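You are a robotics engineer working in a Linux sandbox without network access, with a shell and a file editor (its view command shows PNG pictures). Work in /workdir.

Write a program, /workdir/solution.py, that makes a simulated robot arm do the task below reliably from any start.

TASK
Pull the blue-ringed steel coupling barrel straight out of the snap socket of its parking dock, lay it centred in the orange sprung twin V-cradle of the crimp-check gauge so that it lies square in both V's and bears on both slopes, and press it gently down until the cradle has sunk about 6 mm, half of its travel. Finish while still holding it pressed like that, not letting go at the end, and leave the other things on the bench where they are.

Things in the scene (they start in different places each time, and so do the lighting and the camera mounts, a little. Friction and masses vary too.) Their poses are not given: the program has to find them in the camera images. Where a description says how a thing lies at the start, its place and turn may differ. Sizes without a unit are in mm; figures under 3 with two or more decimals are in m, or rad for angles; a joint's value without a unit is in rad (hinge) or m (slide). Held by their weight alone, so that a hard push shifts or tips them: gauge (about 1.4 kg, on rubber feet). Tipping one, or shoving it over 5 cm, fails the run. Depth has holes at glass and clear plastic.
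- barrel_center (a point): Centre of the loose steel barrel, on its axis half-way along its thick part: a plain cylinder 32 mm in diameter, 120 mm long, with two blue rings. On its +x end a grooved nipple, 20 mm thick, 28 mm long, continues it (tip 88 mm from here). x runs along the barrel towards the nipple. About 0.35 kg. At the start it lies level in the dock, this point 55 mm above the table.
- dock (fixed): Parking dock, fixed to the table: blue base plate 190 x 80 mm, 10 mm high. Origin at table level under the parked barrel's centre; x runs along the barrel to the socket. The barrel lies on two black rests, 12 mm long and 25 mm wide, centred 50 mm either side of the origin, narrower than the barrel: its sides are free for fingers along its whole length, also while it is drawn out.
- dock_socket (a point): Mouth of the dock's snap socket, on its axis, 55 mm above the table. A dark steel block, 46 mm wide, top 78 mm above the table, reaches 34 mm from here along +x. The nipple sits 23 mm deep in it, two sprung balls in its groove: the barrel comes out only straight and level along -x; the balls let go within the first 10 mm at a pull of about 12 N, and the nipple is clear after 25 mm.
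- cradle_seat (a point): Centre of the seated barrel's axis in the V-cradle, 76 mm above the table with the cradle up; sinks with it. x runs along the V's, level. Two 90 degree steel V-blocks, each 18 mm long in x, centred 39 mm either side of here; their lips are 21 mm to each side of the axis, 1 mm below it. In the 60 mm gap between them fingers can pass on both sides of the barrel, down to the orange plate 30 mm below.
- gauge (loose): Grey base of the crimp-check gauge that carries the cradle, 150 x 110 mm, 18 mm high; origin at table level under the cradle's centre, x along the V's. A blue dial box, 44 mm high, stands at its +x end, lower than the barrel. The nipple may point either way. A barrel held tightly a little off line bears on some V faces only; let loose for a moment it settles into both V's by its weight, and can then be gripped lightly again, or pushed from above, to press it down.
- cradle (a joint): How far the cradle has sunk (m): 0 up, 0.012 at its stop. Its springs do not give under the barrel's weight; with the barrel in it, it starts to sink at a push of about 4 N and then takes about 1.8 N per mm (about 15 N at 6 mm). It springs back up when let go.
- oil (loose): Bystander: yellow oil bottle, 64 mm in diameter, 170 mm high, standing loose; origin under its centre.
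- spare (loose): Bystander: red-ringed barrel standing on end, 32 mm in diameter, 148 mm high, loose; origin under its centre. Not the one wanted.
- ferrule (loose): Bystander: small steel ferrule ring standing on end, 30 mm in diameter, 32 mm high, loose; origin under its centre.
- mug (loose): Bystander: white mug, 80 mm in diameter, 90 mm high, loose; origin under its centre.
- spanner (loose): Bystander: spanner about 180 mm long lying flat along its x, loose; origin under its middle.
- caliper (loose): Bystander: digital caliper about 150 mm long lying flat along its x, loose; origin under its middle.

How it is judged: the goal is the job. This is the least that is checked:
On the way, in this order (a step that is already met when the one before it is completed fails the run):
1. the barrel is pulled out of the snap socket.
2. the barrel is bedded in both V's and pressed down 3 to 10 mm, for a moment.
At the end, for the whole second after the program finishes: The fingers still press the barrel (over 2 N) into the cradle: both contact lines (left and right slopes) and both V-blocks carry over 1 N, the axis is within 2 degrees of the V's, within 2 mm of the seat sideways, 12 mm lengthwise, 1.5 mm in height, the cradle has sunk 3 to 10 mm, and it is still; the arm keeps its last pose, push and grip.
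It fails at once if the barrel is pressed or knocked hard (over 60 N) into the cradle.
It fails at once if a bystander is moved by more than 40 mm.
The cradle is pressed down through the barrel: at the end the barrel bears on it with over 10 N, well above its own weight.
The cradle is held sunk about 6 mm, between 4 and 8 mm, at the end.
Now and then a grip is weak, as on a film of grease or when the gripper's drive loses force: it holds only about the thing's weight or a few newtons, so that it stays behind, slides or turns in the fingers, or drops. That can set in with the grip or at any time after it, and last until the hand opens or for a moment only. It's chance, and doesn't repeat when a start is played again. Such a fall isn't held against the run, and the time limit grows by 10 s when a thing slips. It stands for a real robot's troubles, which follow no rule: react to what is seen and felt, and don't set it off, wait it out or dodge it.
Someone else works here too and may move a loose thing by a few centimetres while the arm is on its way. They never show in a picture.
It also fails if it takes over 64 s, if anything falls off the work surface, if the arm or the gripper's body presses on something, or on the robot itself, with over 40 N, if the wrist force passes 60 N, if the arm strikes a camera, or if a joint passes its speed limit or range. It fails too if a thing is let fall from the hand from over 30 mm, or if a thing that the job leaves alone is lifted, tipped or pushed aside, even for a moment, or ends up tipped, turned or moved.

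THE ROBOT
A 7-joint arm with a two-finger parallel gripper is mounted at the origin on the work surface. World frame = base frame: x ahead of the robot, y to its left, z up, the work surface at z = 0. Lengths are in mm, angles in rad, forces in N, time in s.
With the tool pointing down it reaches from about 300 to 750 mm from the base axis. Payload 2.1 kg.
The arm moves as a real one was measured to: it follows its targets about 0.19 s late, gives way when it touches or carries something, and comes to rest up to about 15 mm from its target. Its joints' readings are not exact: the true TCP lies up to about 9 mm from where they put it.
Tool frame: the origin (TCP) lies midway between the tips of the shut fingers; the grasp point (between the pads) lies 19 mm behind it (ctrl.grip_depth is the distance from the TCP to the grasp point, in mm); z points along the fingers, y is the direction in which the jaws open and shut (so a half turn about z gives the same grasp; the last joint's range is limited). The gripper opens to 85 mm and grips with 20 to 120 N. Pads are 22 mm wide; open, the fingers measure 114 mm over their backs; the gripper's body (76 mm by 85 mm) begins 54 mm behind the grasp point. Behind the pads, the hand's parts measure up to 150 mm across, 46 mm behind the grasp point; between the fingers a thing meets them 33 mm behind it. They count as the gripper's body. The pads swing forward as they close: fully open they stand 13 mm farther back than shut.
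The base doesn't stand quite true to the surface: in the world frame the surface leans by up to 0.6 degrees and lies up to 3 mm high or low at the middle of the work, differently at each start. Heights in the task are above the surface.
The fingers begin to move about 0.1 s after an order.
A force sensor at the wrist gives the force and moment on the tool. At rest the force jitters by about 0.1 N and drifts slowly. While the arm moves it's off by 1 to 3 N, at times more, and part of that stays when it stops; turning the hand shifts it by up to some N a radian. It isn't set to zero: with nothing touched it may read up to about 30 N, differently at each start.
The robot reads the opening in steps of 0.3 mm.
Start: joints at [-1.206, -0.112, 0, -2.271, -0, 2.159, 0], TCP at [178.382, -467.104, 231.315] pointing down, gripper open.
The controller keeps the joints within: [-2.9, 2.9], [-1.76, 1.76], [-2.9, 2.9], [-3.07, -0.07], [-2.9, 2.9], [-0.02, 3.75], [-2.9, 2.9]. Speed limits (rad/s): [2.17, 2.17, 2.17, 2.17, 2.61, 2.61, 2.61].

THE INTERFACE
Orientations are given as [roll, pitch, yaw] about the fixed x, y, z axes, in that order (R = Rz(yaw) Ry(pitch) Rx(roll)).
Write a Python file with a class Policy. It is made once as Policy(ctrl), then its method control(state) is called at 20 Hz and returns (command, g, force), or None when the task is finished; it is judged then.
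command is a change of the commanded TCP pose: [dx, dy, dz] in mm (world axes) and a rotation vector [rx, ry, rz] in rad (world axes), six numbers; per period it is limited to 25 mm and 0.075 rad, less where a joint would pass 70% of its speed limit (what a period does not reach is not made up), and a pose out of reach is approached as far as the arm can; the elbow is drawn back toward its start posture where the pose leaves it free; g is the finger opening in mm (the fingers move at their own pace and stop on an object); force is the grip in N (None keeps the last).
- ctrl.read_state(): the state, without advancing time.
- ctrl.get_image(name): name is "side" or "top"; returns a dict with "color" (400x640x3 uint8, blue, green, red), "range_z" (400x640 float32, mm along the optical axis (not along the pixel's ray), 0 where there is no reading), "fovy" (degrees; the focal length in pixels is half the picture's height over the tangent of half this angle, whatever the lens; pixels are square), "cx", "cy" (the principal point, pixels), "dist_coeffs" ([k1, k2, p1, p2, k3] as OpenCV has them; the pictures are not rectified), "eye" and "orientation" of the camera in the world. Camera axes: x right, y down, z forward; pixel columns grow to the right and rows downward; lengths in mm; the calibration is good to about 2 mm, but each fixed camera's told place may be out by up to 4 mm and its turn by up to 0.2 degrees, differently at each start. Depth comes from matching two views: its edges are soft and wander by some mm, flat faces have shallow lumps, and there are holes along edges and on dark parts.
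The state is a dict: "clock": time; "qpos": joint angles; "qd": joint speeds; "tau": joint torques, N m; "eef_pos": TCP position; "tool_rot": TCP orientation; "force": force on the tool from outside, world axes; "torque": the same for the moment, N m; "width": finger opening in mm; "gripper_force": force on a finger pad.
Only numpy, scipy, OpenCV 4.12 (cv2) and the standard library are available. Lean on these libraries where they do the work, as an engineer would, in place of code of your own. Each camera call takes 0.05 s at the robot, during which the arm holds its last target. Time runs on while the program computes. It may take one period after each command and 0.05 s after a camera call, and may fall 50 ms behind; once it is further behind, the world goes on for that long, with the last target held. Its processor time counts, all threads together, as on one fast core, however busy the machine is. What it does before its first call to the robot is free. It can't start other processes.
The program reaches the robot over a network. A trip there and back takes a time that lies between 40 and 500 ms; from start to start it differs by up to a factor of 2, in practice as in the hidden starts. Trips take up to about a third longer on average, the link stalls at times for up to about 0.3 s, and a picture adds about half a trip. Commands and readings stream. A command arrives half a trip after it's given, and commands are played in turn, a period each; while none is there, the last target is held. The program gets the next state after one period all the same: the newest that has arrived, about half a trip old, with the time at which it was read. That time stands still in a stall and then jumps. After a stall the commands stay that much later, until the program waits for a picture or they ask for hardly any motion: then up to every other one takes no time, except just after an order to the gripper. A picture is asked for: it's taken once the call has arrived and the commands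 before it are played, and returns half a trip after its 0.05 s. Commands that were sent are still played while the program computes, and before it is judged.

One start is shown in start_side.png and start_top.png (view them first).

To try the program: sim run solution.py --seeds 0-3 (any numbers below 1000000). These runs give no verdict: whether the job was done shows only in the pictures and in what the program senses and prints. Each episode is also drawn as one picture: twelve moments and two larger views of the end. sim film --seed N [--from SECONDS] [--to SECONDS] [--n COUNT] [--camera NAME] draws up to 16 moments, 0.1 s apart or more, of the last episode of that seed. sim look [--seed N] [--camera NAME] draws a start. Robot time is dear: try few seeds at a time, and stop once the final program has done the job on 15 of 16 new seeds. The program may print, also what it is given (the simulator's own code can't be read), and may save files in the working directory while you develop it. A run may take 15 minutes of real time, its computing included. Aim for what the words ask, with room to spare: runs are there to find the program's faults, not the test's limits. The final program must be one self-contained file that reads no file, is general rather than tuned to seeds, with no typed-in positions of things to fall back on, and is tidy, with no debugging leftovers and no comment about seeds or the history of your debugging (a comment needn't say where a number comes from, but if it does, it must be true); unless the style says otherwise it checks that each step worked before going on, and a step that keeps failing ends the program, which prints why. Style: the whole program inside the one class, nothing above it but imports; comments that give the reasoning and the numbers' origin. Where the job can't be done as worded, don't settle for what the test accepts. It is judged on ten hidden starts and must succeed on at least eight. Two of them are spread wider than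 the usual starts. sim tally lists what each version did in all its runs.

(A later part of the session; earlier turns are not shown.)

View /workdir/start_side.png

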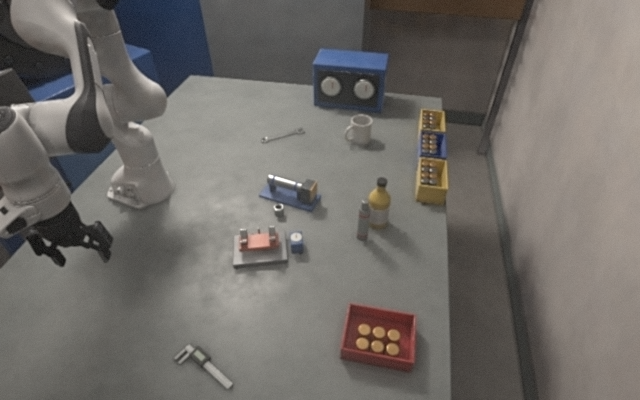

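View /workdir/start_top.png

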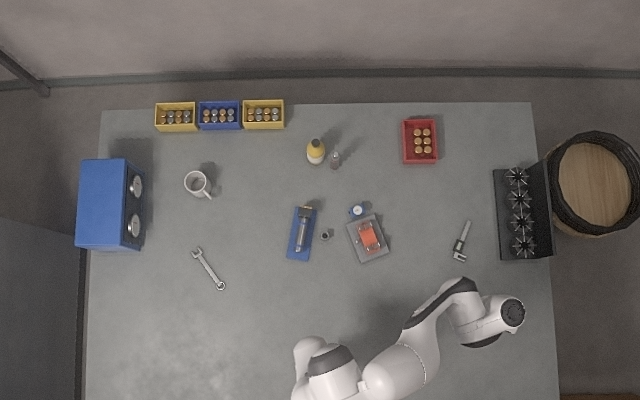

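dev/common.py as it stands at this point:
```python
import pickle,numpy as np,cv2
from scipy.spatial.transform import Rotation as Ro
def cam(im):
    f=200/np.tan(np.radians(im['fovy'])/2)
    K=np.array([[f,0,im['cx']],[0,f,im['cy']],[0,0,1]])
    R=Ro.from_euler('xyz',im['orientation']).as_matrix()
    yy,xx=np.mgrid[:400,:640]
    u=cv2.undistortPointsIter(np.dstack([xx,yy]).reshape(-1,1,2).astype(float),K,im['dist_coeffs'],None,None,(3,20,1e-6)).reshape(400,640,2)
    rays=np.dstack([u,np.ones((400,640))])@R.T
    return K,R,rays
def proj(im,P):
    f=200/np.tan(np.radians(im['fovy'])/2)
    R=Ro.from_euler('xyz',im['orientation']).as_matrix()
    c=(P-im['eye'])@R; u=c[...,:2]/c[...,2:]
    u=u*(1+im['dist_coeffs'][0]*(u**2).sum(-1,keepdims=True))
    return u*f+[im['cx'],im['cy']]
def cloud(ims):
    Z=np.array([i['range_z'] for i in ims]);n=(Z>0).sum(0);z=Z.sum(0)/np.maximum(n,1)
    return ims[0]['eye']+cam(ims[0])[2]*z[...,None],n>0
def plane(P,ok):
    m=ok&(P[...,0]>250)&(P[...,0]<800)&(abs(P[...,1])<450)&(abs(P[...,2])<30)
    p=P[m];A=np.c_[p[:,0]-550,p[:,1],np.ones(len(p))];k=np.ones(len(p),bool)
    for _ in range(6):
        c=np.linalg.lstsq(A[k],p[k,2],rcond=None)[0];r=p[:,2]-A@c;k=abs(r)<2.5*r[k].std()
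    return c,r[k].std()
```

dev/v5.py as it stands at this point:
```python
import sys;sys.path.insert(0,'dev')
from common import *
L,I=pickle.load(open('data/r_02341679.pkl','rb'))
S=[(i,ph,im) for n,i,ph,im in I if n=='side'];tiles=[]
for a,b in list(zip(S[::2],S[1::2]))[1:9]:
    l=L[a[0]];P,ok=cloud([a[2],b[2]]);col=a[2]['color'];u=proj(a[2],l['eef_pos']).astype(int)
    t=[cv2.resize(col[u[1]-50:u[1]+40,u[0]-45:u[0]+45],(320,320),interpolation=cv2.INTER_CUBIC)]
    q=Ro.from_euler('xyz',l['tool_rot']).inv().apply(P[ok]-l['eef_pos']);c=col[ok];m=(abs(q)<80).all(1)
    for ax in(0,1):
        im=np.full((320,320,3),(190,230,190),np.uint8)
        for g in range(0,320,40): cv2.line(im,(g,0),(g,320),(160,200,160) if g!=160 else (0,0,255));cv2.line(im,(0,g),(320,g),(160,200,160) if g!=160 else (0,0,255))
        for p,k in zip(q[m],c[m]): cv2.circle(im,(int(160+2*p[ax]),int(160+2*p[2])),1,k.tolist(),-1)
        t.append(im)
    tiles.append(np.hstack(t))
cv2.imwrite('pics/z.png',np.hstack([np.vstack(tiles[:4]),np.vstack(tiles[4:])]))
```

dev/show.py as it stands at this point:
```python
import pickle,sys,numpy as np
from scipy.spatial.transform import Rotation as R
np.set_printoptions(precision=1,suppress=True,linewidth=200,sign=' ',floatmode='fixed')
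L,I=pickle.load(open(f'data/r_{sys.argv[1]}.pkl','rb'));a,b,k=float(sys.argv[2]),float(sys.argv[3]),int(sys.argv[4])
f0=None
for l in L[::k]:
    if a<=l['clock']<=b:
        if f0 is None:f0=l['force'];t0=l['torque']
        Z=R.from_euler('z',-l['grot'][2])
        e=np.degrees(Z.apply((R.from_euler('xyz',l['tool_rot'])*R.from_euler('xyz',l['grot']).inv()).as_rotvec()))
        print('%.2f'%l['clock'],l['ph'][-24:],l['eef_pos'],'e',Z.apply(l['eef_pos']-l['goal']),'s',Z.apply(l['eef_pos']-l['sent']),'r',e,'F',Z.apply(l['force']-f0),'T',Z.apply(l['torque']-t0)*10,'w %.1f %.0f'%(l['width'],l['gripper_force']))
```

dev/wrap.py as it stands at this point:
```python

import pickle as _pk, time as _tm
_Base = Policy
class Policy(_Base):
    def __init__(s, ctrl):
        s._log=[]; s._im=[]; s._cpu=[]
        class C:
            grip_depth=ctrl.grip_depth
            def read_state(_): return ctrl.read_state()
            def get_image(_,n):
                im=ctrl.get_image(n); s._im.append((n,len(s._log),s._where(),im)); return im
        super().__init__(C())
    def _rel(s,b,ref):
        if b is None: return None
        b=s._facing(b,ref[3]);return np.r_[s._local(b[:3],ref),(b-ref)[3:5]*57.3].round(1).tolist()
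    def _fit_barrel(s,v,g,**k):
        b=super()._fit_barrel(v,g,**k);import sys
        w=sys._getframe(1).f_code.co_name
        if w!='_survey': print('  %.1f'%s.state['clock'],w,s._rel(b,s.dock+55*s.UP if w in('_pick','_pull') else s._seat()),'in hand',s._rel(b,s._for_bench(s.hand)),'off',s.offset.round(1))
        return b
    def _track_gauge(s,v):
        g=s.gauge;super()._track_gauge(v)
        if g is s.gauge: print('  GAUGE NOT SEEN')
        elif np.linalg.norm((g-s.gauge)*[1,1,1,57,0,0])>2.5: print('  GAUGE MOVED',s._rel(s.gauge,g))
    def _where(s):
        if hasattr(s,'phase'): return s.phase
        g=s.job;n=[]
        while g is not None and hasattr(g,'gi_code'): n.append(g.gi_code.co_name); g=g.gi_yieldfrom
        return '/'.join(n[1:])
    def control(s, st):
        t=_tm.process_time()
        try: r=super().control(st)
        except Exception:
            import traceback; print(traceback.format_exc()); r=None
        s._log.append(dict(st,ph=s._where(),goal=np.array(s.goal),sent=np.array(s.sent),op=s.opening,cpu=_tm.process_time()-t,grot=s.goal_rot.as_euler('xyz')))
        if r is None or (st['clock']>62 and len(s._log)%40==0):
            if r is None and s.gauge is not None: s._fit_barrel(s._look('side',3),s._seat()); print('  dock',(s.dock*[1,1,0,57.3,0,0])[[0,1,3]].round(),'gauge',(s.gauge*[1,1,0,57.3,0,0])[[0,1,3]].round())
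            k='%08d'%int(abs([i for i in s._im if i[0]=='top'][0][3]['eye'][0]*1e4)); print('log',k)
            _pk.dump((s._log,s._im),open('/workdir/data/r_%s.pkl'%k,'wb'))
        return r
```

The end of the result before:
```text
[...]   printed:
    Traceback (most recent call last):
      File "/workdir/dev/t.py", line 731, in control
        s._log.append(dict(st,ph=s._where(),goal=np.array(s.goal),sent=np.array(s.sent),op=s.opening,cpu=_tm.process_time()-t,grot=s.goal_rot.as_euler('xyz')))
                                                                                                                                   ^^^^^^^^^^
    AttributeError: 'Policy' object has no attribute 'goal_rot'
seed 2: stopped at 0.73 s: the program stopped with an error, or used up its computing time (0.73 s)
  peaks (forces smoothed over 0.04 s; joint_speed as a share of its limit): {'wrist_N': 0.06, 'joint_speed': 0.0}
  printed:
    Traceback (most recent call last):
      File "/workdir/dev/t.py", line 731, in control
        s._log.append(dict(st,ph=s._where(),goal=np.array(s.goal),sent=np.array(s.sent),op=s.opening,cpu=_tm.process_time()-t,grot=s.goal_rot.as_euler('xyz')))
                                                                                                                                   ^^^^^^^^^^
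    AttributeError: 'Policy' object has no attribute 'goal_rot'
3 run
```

```bash
cd /workdir; sed -i "s/grot=s.goal_rot.as_euler('xyz')/hand=s.hand/" dev/wrap.py
cat > dev/show.py <<'E'
import pickle,sys,numpy as np
from scipy.spatial.transform import Rotation as R
np.set_printoptions(precision=1,suppress=True,linewidth=200,sign=' ',floatmode='fixed')
L,I=pickle.load(open(f'data/r_{sys.argv[1]}.pkl','rb'));a,b,k=float(sys.argv[2]),float(sys.argv[3]),int(sys.argv[4])
f0=None
for l in L[::k]:
    if a<=l['clock']<=b:
        if f0 is None:f0=l['force'];h0=l['hand']
        Z=R.from_euler('z',-l['goal'][3]);e=l['hand']-l['goal']
        print('%.2f'%l['clock'],l['ph'].replace('_','')[-20:],'p',Z.apply((l['hand']-h0)[:3])+[0,0,h0[2]],'e',Z.apply(e[:3]),e[3:]*57.3,'F',Z.apply(l['force']-f0),'w %.1f %.0f'%(l['width'],l['gripper_force']))
E
cat solution.py dev/wrap.py > dev/t.py; sim run dev/t.py --seeds 0-1
```

```text
seed 0: ran (33.42 s, 0.2 s of it while the program computed)
  peaks (forces smoothed over 0.04 s; joint_speed as a share of its limit): {'wrist_N': 17.52, 'joint_speed': 0.57}
  printed:
      5.3 _pick [-0.5, -0.3, 0.2, 0.4, -1.2] in hand [11.6, 3.7, -79.9, 0.0, -2.0] off [ 9.9 -4.9]
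      12.8 _pull [-34.8, -0.7, 1.8, 2.7, 8.5] in hand [8.3, -2.5, 3.3, 1.7, 9.4] off [ 9.9 -4.9]
      16.1 _line_up [-4.8, 2.2, 56.1, 0.6, -0.2] in hand [-6.5, -0.7, 0.1, 0.3, -0.1] off [ 9.9 -4.9]
      19.5 _line_up [3.3, -1.0, 23.3, -1.1, 0.7] in hand [-5.5, -0.6, -1.5, -1.2, 0.8] off [ 9.9 -4.9]
      20.8 _line_up [-0.9, 0.4, 25.4, 0.3, -0.0] in hand [-6.0, -1.2, -1.8, -0.0, 0.2] off [ 9.9 -4.9]
      25.6 _press [-2.5, -1.5, 0.1, -0.8, 0.4] in hand [-13.7, 4.3, -60.6, -1.4, 2.3] off [10.1 -5.8]
    Holding the barrel pressed: 15.0 N over 6.9 mm, 2.9 N sideways.
      31.4 control [-2.5, -1.5, -6.3, 0.1, -0.6] in hand [-2.2, -1.0, -38.1, 0.2, -0.1] off [10.1 -5.8]
      dock [536. 195. -27.] gauge [ 604. -196.   13.]
    log 02341679
seed 1: ran (32.17 s, 0.24 s of it while the program computed)
  peaks (forces smoothed over 0.04 s; joint_speed as a share of its limit): {'wrist_N': 15.58, 'joint_speed': 0.46}
  printed:
      5.2 _pick [-0.0, -0.6, -0.5, -1.1, 0.5] in hand [3.4, 0.3, -81.1, -0.4, -0.1] off [-2.8  8.3]
      11.8 _pull [-46.9, 1.3, -1.0, -4.7, 0.8] in hand [-4.0, 13.4, -2.4, -4.7, 2.0] off [-2.8  8.3]
      16.9 _line_up [-7.9, 5.4, 47.3, -4.5, 2.6] in hand [-10.0, 8.7, -4.3, -5.2, 2.1] off [-2.8  8.3]
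      20.2 _line_up [0.9, 0.4, 25.1, 2.1, 1.3] in hand [-9.3, 9.7, -3.3, -3.7, 3.8] off [-2.8  8.3]
      25.0 _press [-0.5, -2.1, -0.5, 0.1, 2.2] in hand [-10.9, -6.2, -63.1, 0.2, 3.9] off [-3.7 -1.5]
    Holding the barrel pressed: 15.3 N over 7.1 mm, 3.4 N sideways.
      30.2 control [-0.5, -1.5, -6.6, 0.2, 0.9] in hand [0.8, -0.7, -38.6, 0.4, 1.3] off [-3.7 -1.5]
      dock [ 625. -186.   26.] gauge [639. 249.  -5.]
    log 02337000
seed 0 drawn, picture: /workdir/pics/film_12_0.png
seed 1 drawn, picture: /workdir/pics/film_12_1.png
2 run
```

```bash
cd /workdir; python3 dev/show.py 02337000 5 31 5; echo; python3 dev/show.py 02341679 7.5 14.5 4
```

View /workdir/pics/film_12_1.png

```bash
cd /workdir; cat > dev/v5.py <<'E'
import sys;sys.path.insert(0,'dev')
from common import *
cols=[]
for key in sys.argv[1:]:
  L,I=pickle.load(open(f'data/r_{key}.pkl','rb'))
  S={}
  for n,i,ph,im in I:
    if n=='side': S.setdefault(i,[]).append(im)
  tiles=[]
  for i in list(S)[1:5]:
    l=L[i];P,ok=cloud(S[i]);col=S[i][0]['color'];u=proj(S[i][0],l['eef_pos']).astype(int)
    t=[cv2.resize(col[u[1]-50:u[1]+40,u[0]-45:u[0]+45],(320,320),interpolation=cv2.INTER_CUBIC)]
    q=Ro.from_euler('xyz',l['tool_rot']).inv().apply(P[ok]-l['eef_pos']);c=col[ok];m=(abs(q)<80).all(1)
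    for ax in(0,1):
        im=np.full((320,320,3),(190,230,190),np.uint8)
        for g in range(0,320,40): cv2.line(im,(g,0),(g,320),(160,200,160) if g!=160 else (0,0,255));cv2.line(im,(0,g),(320,g),(160,200,160) if g!=160 else (0,0,255))
        for p,k in zip(q[m],c[m]): cv2.circle(im,(int(160+2*p[ax]),int(160+2*p[2])),1,k.tolist(),-1)
        t.append(im)
    tiles.append(np.hstack(t))
  cols.append(np.vstack(tiles))
cv2.imwrite('pics/z.png',np.hstack(cols))
E
python3 dev/v5.py 02341679 02337000
```

View /workdir/pics/z.png

```text
5.26 pick p [   0.0    0.0  134.2] e [-2.1  1.4 -1.3] [-0.7  0.6  0.6] F [ 0.0  0.0  0.0] w 63.9 0
5.51 pick p [  1.0  -1.8 134.6] e [-2.2 -1.1 15.8] [-0.4  0.4  0.2] F [-0.1 -0.3  0.0] w 63.9 0
5.76 pick p [  2.2  -1.2 127.6] e [-2.8 -1.5 34.3] [-0.0  0.2 -0.2] F [-0.1 -0.1  0.3] w 63.9 0
6.01 pick p [   3.2    2.1  103.9] e [-3.4  0.8 35.0] [ 0.2  0.4 -0.0] F [-0.3 -0.0  0.1] w 63.9 0
6.26 pick p [  6.2   2.3  76.4] e [-1.4  0.5 21.6] [ 0.3  0.1 -0.1] F [ 0.2  0.3  0.0] w 63.9 0
6.51 pick p [  6.6   3.8  57.0] e [-1.1  1.9  3.5] [ 0.2  0.1  0.1] F [ 0.3 -1.4 -0.1] w 63.9 0
6.76 pick p [  6.4   3.8  53.4] e [-1.3  1.9 -0.1] [-0.0  0.2  0.1] F [ 0.0 -0.1 -0.1] w 63.9 0
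7.01 pick/steadyforce p [  7.3   3.1  53.6] e [-0.4  1.2  0.1] [-0.2 -0.0 -0.1] F [ 0.4 -0.3 -0.2] w 63.9 0
7.26 pick p [  7.3   3.3  53.4] e [-0.4  1.4 -0.1] [-0.3 -0.0 -0.1] F [ 0.1 -0.2 -0.2] w 63.9 0
7.51 pick p [  7.2   0.6  54.3] e [-0.5 -0.8  0.8] [-0.3 -0.1 -0.3] F [-0.3 -2.6  0.6] w 55.5 2
7.76 pick p [ 7.0 -3.3 55.6] e [-0.7 -2.9  2.1] [-0.4 -0.3 -0.6] F [-0.2 -4.8  0.9] w 45.6 3
8.01 pick p [ 6.3 -5.5 56.1] e [-1.3 -3.5  2.6] [-0.5 -0.4 -0.8] F [-1.1 -3.8  0.9] w 35.6 2
8.26 pick p [ 6.1 -7.0 56.7] e [-1.6 -4.3  3.2] [-0.6 -0.5 -0.8] F [-0.9 -1.8  1.7] w 30.4 68
8.51 pick p [ 6.1 -7.0 56.7] e [-1.6 -4.1  3.2] [-0.6 -0.5 -0.8] F [-1.3 -1.4  2.2] w 30.4 68
8.94 pull p [ 6.1 -7.1 56.7] e [ 2.9 -4.1  3.2] [-0.6 -0.5 -0.8] F [-1.5 -1.2  2.4] w 30.4 68
9.19 pull p [ 6.0 -7.1 56.6] e [10.3 -4.2  3.1] [-0.5 -0.5 -0.8] F [ 0.2 -1.1  2.0] w 30.4 68
9.44 pull p [ 5.5 -7.5 56.5] e [17.3 -4.6  3.0] [-0.4 -0.6 -0.6] F [ 1.5 -0.3  2.6] w 30.4 68
9.69 pull p [ 4.7 -7.9 56.3] e [24.1 -4.9  2.9] [-0.1 -0.8 -0.5] F [ 3.6 -0.0  3.9] w 30.4 68
9.94 pull p [ 3.6 -7.9 56.4] e [30.4 -5.0  2.9] [ 0.2 -1.2 -0.8] F [ 5.6 -0.3  2.7] w 30.4 68
10.19 pull p [ 3.0 -7.9 56.4] e [37.3 -4.9  2.9] [ 0.3 -1.8 -1.1] F [ 9.5 -1.0  2.0] w 30.4 68
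10.43 pull p [ 2.6 -7.8 56.4] e [44.4 -4.9  2.9] [ 0.4 -2.3 -1.4] F [11.9 -1.3  1.8] w 30.4 68
10.69 pull p [ 2.0 -7.8 56.5] e [51.3 -4.8  3.1] [ 0.5 -2.9 -1.7] F [15.1 -1.6  0.6] w 30.4 68
10.94 pull p [-8.1 -8.9 56.7] e [47.6 -6.0  3.2] [ 0.5 -2.6 -1.7] F [ 7.6  0.5  4.3] w 30.4 67
11.19 pull/stillview/wait p [-37.7 -13.1  55.3] e [  2.5 -10.2   1.8] [-0.2 -1.4 -1.1] F [ 0.8 -0.3  4.5] w 30.4 70
11.81 lay/travel/move p [-40.3 -10.2  55.6] e [-0.0 -7.2  0.2] [-0.1 -1.2 -1.0] F [-1.0 -3.3  0.5] w 30.4 69
12.06 lay/travel/move p [-40.2 -10.3  55.7] e [ -0.0  -7.3 -20.2] [-0.1 -1.2 -1.0] F [-1.3 -2.9  0.1] w 30.4 69
12.31 lay/travel/move p [-38.7  -9.1  57.4] e [  1.5  -6.1 -56.5] [ 0.1 -1.0 -0.8] F [-0.0 -0.4 -4.7] w 30.4 69
12.56 lay/travel/move p [-36.4  -8.9  79.6] e [  3.9  -6.0 -79.5] [ 0.3 -0.7 -0.5] F [ 0.2 -0.3 -4.8] w 30.4 69
12.81 lay/travel/move p [-34.6  -9.6 129.4] e [  5.6  -6.7 -70.0] [ 0.4 -0.7 -0.6] F [ 0.2  0.0 -4.2] w 30.4 69
13.06 lay/travel/move p [-35.5  -9.2 175.1] e [  4.7  -6.2 -49.0] [ 0.4 -0.6 -0.7] F [-0.1  0.3 -4.0] w 30.4 69
13.31 lay/travel/wait p [-36.2  -8.9 205.5] e [  4.1  -5.9 -22.9] [ 0.4 -0.6 -0.8] F [ 0.5  0.2 -3.7] w 30.4 69
13.55 lay/travel/move p [-36.1  -9.4 215.2] e [ -3.5 -18.3 -13.2] [ 1.4 -0.7 -0.8] F [ 0.2 -0.0 -3.6] w 30.4 69
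13.81 lay/travel/move p [-32.7  -7.9 215.1] e [-25.6 -64.6 -13.3] [ 4.9 -0.6 -0.7] F [-0.6 -1.8 -4.4] w 30.4 69
14.06 lay/travel/move p [-11.1  26.4 214.1] e [ -30.2 -111.1  -14.2] [ 7.9 -0.7 -0.4] F [-0.5 -2.1 -4.1] w 30.4 69
14.31 lay/travel/move p [   8.7  109.5  214.3] e [ -19.4 -127.9  -14.0] [ 9.7 -0.7  0.4] F [ 0.1 -0.9 -4.1] w 30.4 69
14.56 lay/travel/move p [   3.0  210.1  215.6] e [ -11.7 -123.8  -12.7] [ 9.8 -0.7  0.7] F [-0.2  0.6 -5.2] w 30.4 69
14.81 lay/travel/move p [-17.9 308.1 220.3] e [ -8.7 -96.4  -8.1] [ 8.0 -1.1  0.5] F [ 0.0  0.2 -4.4] w 30.4 69
15.06 lay/travel/move p [-30.0 385.8 220.3] e [ -6.3 -49.7  -8.0] [ 4.8 -1.0  0.4] F [ 0.3  1.1 -3.6] w 30.4 69
15.31 lay/travel/move p [-28.2 431.8 217.7] e [-4.1 -4.6 -9.6] [ 1.7 -0.7  0.6] F [-0.2  1.0 -5.0] w 30.4 69
15.53 lay/travel/move p [-24.3 438.8 216.4] e [-0.2  2.4 18.5] [ 0.9 -0.6  0.5] F [ 0.1  0.0 -4.3] w 30.4 69
15.81 lay/travel/move p [-22.9 433.3 207.2] e [ 1.3 -3.1 52.6] [ 0.5 -0.1 -0.1] F [ 0.6 -0.5 -3.9] w 30.4 69
16.06 lay/travel/wait p [-22.8 434.1 172.8] e [ 1.3 -2.3 32.8] [ 0.5  0.4 -0.3] F [ 0.2 -1.6 -4.5] w 30.4 69
16.31 ineup/stillview/wait p [-23.7 433.7 132.3] e [ 0.5 -2.7 -7.8] [ 0.6  0.8 -0.5] F [ 0.4  0.1 -5.9] w 30.4 69
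16.99 /lineup/descend/move p [-21.1 433.5 126.7] e [  1.4  -2.7 -12.2] [ 0.4  0.5 -0.8] F [-0.1 -0.6 -3.9] w 30.4 69
17.24 /lineup/descend/move p [ -7.1 434.3 127.0] e [-0.5  0.5 -0.4] [-1.2  1.0 -0.8] F [ 0.0 -0.6 -4.4] w 30.4 69
17.49 /lineup/descend/move p [  13.3  435.0  123.2] e [-1.1  5.3 11.0] [-2.9  0.7 -0.2] F [ 0.5 -0.4 -3.9] w 30.4 69
17.73 /lineup/descend/move p [  22.1  427.9  110.2] e [-1.6  0.3  4.9] [-0.8  0.3 -0.1] F [ 0.4  0.0 -4.0] w 30.4 69
17.98 /lineup/descend/wait p [  24.4  424.2   98.2] e [ 0.6 -3.3 -7.2] [ 0.9 -0.3 -0.1] F [-0.2 -0.6 -4.8] w 30.4 69
18.24 ineup/descend/settle p [  24.6  424.5   96.4] e [ 0.9 -3.0 -9.0] [ 0.9 -0.4 -0.1] F [ 0.1 -0.7 -4.0] w 30.4 69
18.49 ineup/descend/settle p [  24.6  424.7   96.4] e [ 0.9 -2.9 -9.0] [ 0.9 -0.4 -0.1] F [-0.1 -0.7 -3.9] w 30.4 69
18.74 ineup/descend/settle p [  26.1  425.8   98.2] e [ 2.4 -1.7 -7.2] [ 1.0 -0.6 -0.1] F [ 0.2 -0.9 -4.2] w 30.4 69
18.99 ineup/descend/settle p [  26.7  427.0   99.1] e [ 2.9 -0.5 -6.3] [ 1.0 -0.8 -0.1] F [ 0.2 -0.8 -4.2] w 30.4 69
19.24 ineup/descend/settle p [  27.2  426.9  100.6] e [ 3.5 -0.6 -4.7] [ 0.7 -0.8  0.1] F [ 0.4 -0.8 -4.0] w 30.4 69
19.49 ineup/descend/settle p [  27.2  427.8  103.2] e [ 3.4  0.3 -2.2] [ 0.5 -0.8  0.2] F [ 0.4 -0.8 -4.0] w 30.4 69
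19.74 ineup/stillview/wait p [  25.1  427.7  102.8] e [ 1.4  0.2 -2.6] [ 0.5 -0.4  0.0] F [-0.2 -0.8 -4.3] w 30.4 69
20.36 ouchdown/steadyforce p [  25.0  427.1  103.7] e [ 1.3 -0.4 -1.6] [ 0.3 -0.3  0.0] F [-0.1 -0.6 -4.5] w 30.4 69
20.61 lay/touchdown p [  25.0  427.1  103.7] e [ 1.3 -0.5  2.4] [ 0.3 -0.3  0.0] F [ 0.0 -0.8 -4.4] w 30.4 69
20.86 lay/touchdown p [  24.2  427.1  103.4] e [ 0.4 -0.4  7.0] [ 0.2 -0.2  0.0] F [-0.0 -1.0 -4.4] w 30.4 69
21.11 lay/touchdown p [  23.8  427.4  103.2] e [ 0.1 -0.1 11.8] [ 0.1 -0.1  0.0] F [ 0.2 -0.7 -4.1] w 30.4 69
21.35 lay/touchdown p [  22.8  426.8   99.9] e [-0.9 -0.7 13.5] [ 0.1  0.1 -0.1] F [-0.0 -0.5 -4.0] w 30.4 69
21.61 lay/touchdown p [  21.0  426.3   94.3] e [-2.8 -1.2 13.0] [ 0.0  0.6 -0.2] F [ 0.1 -0.7 -3.9] w 30.4 69
21.85 lay/touchdown p [  19.6  425.9   90.1] e [-4.2 -1.6 13.7] [ 0.0  0.9 -0.4] F [ 0.2 -0.4 -3.7] w 30.4 69
22.10 lay/touchdown p [  20.5  426.2   85.6] e [-3.2 -1.4 14.2] [ 0.0  0.7 -0.3] F [ 0.3 -0.2 -3.8] w 30.4 69
22.36 lay/touchdown p [  21.8  426.9   80.2] e [-2.0 -0.7 12.6] [-0.0  0.5 -0.2] F [ 0.1 -0.6 -4.0] w 30.4 69
22.60 lay/touchdown p [  23.0  425.5   78.0] e [-0.8 -2.0 13.9] [-0.1  0.3 -0.2] F [-0.6 -0.9 -1.2] w 30.4 70
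22.86 lay/touchdown p [  23.2  425.5   77.8] e [-0.6 -2.0 17.3] [-0.2  0.3 -0.2] F [-0.7 -1.1  0.0] w 30.4 70
23.11 lay/wait p [  23.5  425.6   77.6] e [-0.2 -1.9  4.8] [-0.4  0.2 -0.1] F [-1.4 -1.2  1.6] w 30.4 70
23.54 press/move p [  25.2  428.9   81.1] e [ 2.5  1.4  7.3] [-0.1 -0.3  0.0] F [ 0.2 -0.3 -0.2] w 47.9 0
23.79 press/move p [   2.7  429.7   81.2] e [  7.9   2.4 -21.8] [ 2.9 -1.4  0.1] F [ 0.3 -0.4 -0.5] w 47.9 0
24.04 press/move p [-13.4 430.4  94.5] e [ 13.3   4.5 -31.2] [ 3.4 -2.5  0.5] F [ 0.7 -0.1 -1.5] w 47.9 0
24.29 press/wait p [-17.0 430.3 129.6] e [ 9.7  4.4  3.8] [ 0.7 -1.8  0.6] F [ 0.9 -0.5  1.0] w 47.9 0
24.54 press/stillview p [-18.2 430.1 138.0] e [  8.5   4.2  12.3] [ 0.1 -1.8  0.6] F [ 0.4 -0.6 -0.6] w 47.4 0
25.16 press/settle p [-17.6 430.0 137.9] e [  8.4   3.4  12.2] [-0.1 -1.7  0.6] F [ 0.7 -0.3 -0.2] w 16.0 0
25.42 press/steadyforce p [-22.3 427.6 136.0] e [  3.8   1.0  10.3] [-0.1 -0.6  0.1] F [ 0.0 -0.5 -0.1] w 16.0 0
25.67 press p [-23.2 427.1 135.6] e [  2.8   0.6  12.3] [-0.1 -0.4 -0.0] F [ 0.5 -0.4 -0.3] w 16.0 0
25.92 press p [-23.3 427.1 135.6] e [  2.8   0.6  16.2] [-0.1 -0.4  0.0] F [ 0.6 -0.3 -0.3] w 16.0 0
26.17 press p [-25.6 426.2 133.1] e [ 0.5 -0.3 17.7] [-0.2 -0.1 -0.1] F [ 0.1 -0.3 -0.5] w 16.0 0
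26.42 press p [-27.5 425.3 130.6] e [-1.5 -1.2 19.2] [-0.2  0.2 -0.2] F [ 0.2 -0.7 -0.4] w 16.0 0
26.67 press p [-28.4 424.9 127.3] e [-2.3 -1.7 19.9] [-0.2  0.4 -0.4] F [ 0.3 -0.6 -0.1] w 16.0 0
26.92 press p [-29.4 424.4 123.4] e [-3.4 -2.1 20.1] [-0.2  0.7 -0.5] F [ 0.2 -0.4 -0.3] w 16.0 0
27.17 press p [-28.5 424.9 120.0] e [-2.5 -1.6 20.6] [-0.2  0.6 -0.4] F [ 0.3 -0.8 -0.2] w 16.0 0
27.42 press p [-27.3 425.6 115.9] e [-1.3 -1.0 20.5] [-0.2  0.4 -0.3] F [ 0.3 -0.3 -0.2] w 16.0 0
27.67 press p [-27.0 425.7 114.2] e [-0.9 -0.8 22.9] [-0.2  0.4 -0.3] F [-1.4 -1.3  3.7] w 16.0 2
27.92 press p [-27.1 425.7 113.7] e [-0.5 -0.8 26.4] [-0.2  0.3 -0.2] F [-1.5 -1.2  4.3] w 16.0 2
28.16 press p [-27.2 425.7 112.8] e [-0.3 -0.8 29.4] [-0.2  0.2 -0.2] F [-1.3 -1.2  5.8] w 16.0 3
28.42 press p [-27.2 425.7 111.8] e [-0.1 -0.8 32.5] [-0.2  0.1 -0.1] F [-1.3 -1.8  7.2] w 16.0 4
28.67 press p [-27.2 425.6 111.0] e [ 0.3 -0.6 35.7] [-0.2  0.0 -0.1] F [-1.7 -1.9  8.4] w 16.0 4
28.92 press p [-27.3 425.7 110.1] e [ 0.8 -0.4 38.7] [-0.2 -0.1 -0.0] F [-1.8 -1.8  9.8] w 16.0 5
29.17 press p [-27.4 425.6 109.1] e [ 1.3 -0.3 40.6] [-0.2 -0.2  0.0] F [-1.8 -1.5 11.5] w 16.0 5
29.42 press p [-27.5 425.6 108.3] e [ 2.0 -0.1 41.5] [-0.2 -0.3  0.1] F [-2.3 -1.9 12.9] w 16.0 6
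29.66 press p [-27.5 425.6 107.7] e [  2.8   0.1  41.7] [-0.2 -0.3  0.1] F [-2.1 -2.0 14.0] w 16.0 6
29.92 press/wait p [-27.6 425.6 107.2] e [  2.8   0.1  41.2] [-0.2 -0.4  0.1] F [-2.5 -2.4 14.8] w 16.0 7
30.17 press/steadyforce p [-27.5 425.6 107.1] e [  2.8   0.1  41.1] [-0.2 -0.4  0.1] F [-2.6 -2.3 14.9] w 16.0 7

7.68 pick p [  0.0   0.0  58.7] e [ 2.9 -0.7 -0.6] [ 0.1 -0.5 -0.4] F [ 0.0  0.0  0.0] w 63.9 0
7.88 pick p [-0.9  0.7 58.5] e [ 2.1 -0.0 -0.8] [ 0.2 -0.4 -0.3] F [ 0.0  0.1  0.3] w 63.9 0
8.08 pick/steadyforce p [-1.6  1.1 58.3] e [ 1.4  0.5 -0.9] [ 0.2 -0.2 -0.2] F [ 0.0  0.1  0.1] w 63.9 0
8.28 pick p [-1.3  0.7 58.1] e [ 1.6  0.0 -1.1] [ 0.1 -0.2 -0.2] F [-0.1 -0.2  0.2] w 63.9 0
8.48 pick p [-1.2  0.5 58.0] e [ 1.7 -0.1 -1.3] [ 0.0 -0.2 -0.2] F [-0.1 -0.3  0.4] w 62.4 0
8.68 pick p [-1.4  0.5 57.8] e [ 1.5 -0.1 -1.4] [ 0.0 -0.2 -0.2] F [-0.2 -0.3  0.3] w 54.5 0
8.88 pick p [-1.4  0.5 57.7] e [ 1.5 -0.2 -1.6] [ 0.0 -0.1 -0.2] F [-0.2 -0.2  0.3] w 46.4 0
9.08 pick p [-1.5  0.4 57.6] e [ 1.4 -0.2 -1.7] [ 0.0 -0.1 -0.2] F [-0.3 -0.5  0.4] w 38.5 0
9.28 pick p [-1.3  0.3 57.6] e [ 1.6 -0.1 -1.7] [ 0.0 -0.1 -0.2] F [-1.3 -1.8  2.6] w 30.9 39
9.45 pick p [-1.3  0.4 57.7] e [ 1.7  0.0 -1.6] [ 0.0 -0.1 -0.2] F [-0.9 -1.3  3.1] w 30.4 69
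9.68 pick p [-1.2  0.4 57.7] e [ 1.7  0.1 -1.6] [ 0.0 -0.1 -0.2] F [-0.8 -1.3  3.0] w 30.4 69
10.10 pull p [-1.3  0.4 57.7] e [ 4.6  0.1 -1.6] [ 0.0 -0.1 -0.2] F [-0.9 -1.3  3.1] w 30.4 69
10.30 pull p [-1.3  0.4 57.7] e [10.6  0.2 -1.5] [ 0.0 -0.1 -0.2] F [-0.2 -1.7  3.1] w 30.4 69
10.50 pull p [-1.4  0.5 57.8] e [16.5  0.3 -1.5] [ 0.1 -0.2 -0.3] F [ 1.3 -2.3  2.8] w 30.4 69
10.70 pull p [-3.0  0.5 57.8] e [20.9  0.3 -1.5] [ 0.2 -0.3 -0.4] F [ 3.5 -2.3  1.9] w 30.4 69
10.90 pull p [-3.5  0.5 57.7] e [26.4  0.2 -1.6] [ 0.3 -0.6 -0.2] F [ 5.6 -2.0  1.4] w 30.4 69
11.10 pull p [-4.0  0.4 57.7] e [32.0  0.2 -1.6] [ 0.4 -1.0  0.0] F [ 8.2 -2.1  0.1] w 30.4 69
11.30 pull p [-4.3  0.4 57.8] e [37.6  0.2 -1.5] [ 0.5 -1.3  0.3] F [10.4 -2.1 -0.6] w 30.4 69
11.50 pull p [-4.7  0.4 58.0] e [43.2  0.2 -1.2] [ 0.5 -1.7  0.5] F [13.1 -1.9 -1.6] w 30.4 69
11.70 pull p [-5.1  0.5 58.2] e [48.8  0.3 -0.7] [ 0.5 -2.1  0.8] F [15.9 -1.7 -2.2] w 30.4 70
11.90 pull p [-5.9  0.8 58.2] e [54.0  0.5 -0.2] [ 0.4 -2.4  1.0] F [16.4 -1.3 -0.4] w 30.4 70
12.10 pull p [-25.6   1.5  57.8] e [37.0  1.3 -0.6] [ 0.5 -1.6  0.6] F [ 2.1 -1.7  3.8] w 30.4 70
12.30 pull/stillview/wait p [-47.6   2.6  57.8] e [ 6.3  2.3 -0.6] [ 1.3 -1.0  0.1] F [ 0.1 -1.9  2.6] w 30.4 70
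12.82 lay/travel/move p [-50.5   2.3  57.8] e [ 3.3  2.1 -1.5] [ 1.0 -0.8  0.2] F [-0.2 -1.4  1.8] w 30.4 70
13.02 lay/travel/move p [-50.5   2.3  57.8] e [  3.3   2.1 -21.6] [ 1.0 -0.8  0.2] F [-0.1 -1.5  1.9] w 30.4 70
13.22 lay/travel/move p [-50.5   2.4  58.6] e [  3.4   2.2 -54.8] [ 0.9 -0.8  0.2] F [-0.1 -0.3 -4.3] w 30.4 69
13.42 lay/travel/move p [-49.4   3.1  74.6] e [  4.4   2.9 -64.2] [ 0.8 -0.6 -0.0] F [-0.4  0.4 -4.8] w 30.4 69
13.62 lay/travel/wait p [-47.0   4.9 110.3] e [  6.9   4.6 -32.2] [ 0.6 -0.8  0.1] F [-0.5 -0.0 -4.0] w 30.4 69
13.82 lay/travel/move p [-46.8   5.2 133.0] e [ 1.0 11.0 -9.4] [-0.4 -1.1  0.3] F [-0.4 -0.8 -2.4] w 30.4 69
14.02 lay/travel/move p [-46.6   7.3 134.2] e [-22.5  41.0  -8.2] [-4.1 -1.1  0.3] F [-1.2  0.4 -3.4] w 30.4 69
14.21 lay/travel/move p [-37.1  -1.4 132.7] e [-43.1  84.3  -9.7] [-8.2 -1.0  0.0] F [-1.1  1.8 -3.5] w 30.4 69
14.41 lay/travel/move p [-14.5 -43.5 131.7] e [-41.2 115.1 -10.7] [-11.3  -0.8  -0.2] F [ 0.7  0.9 -3.8] w 30.4 69
```

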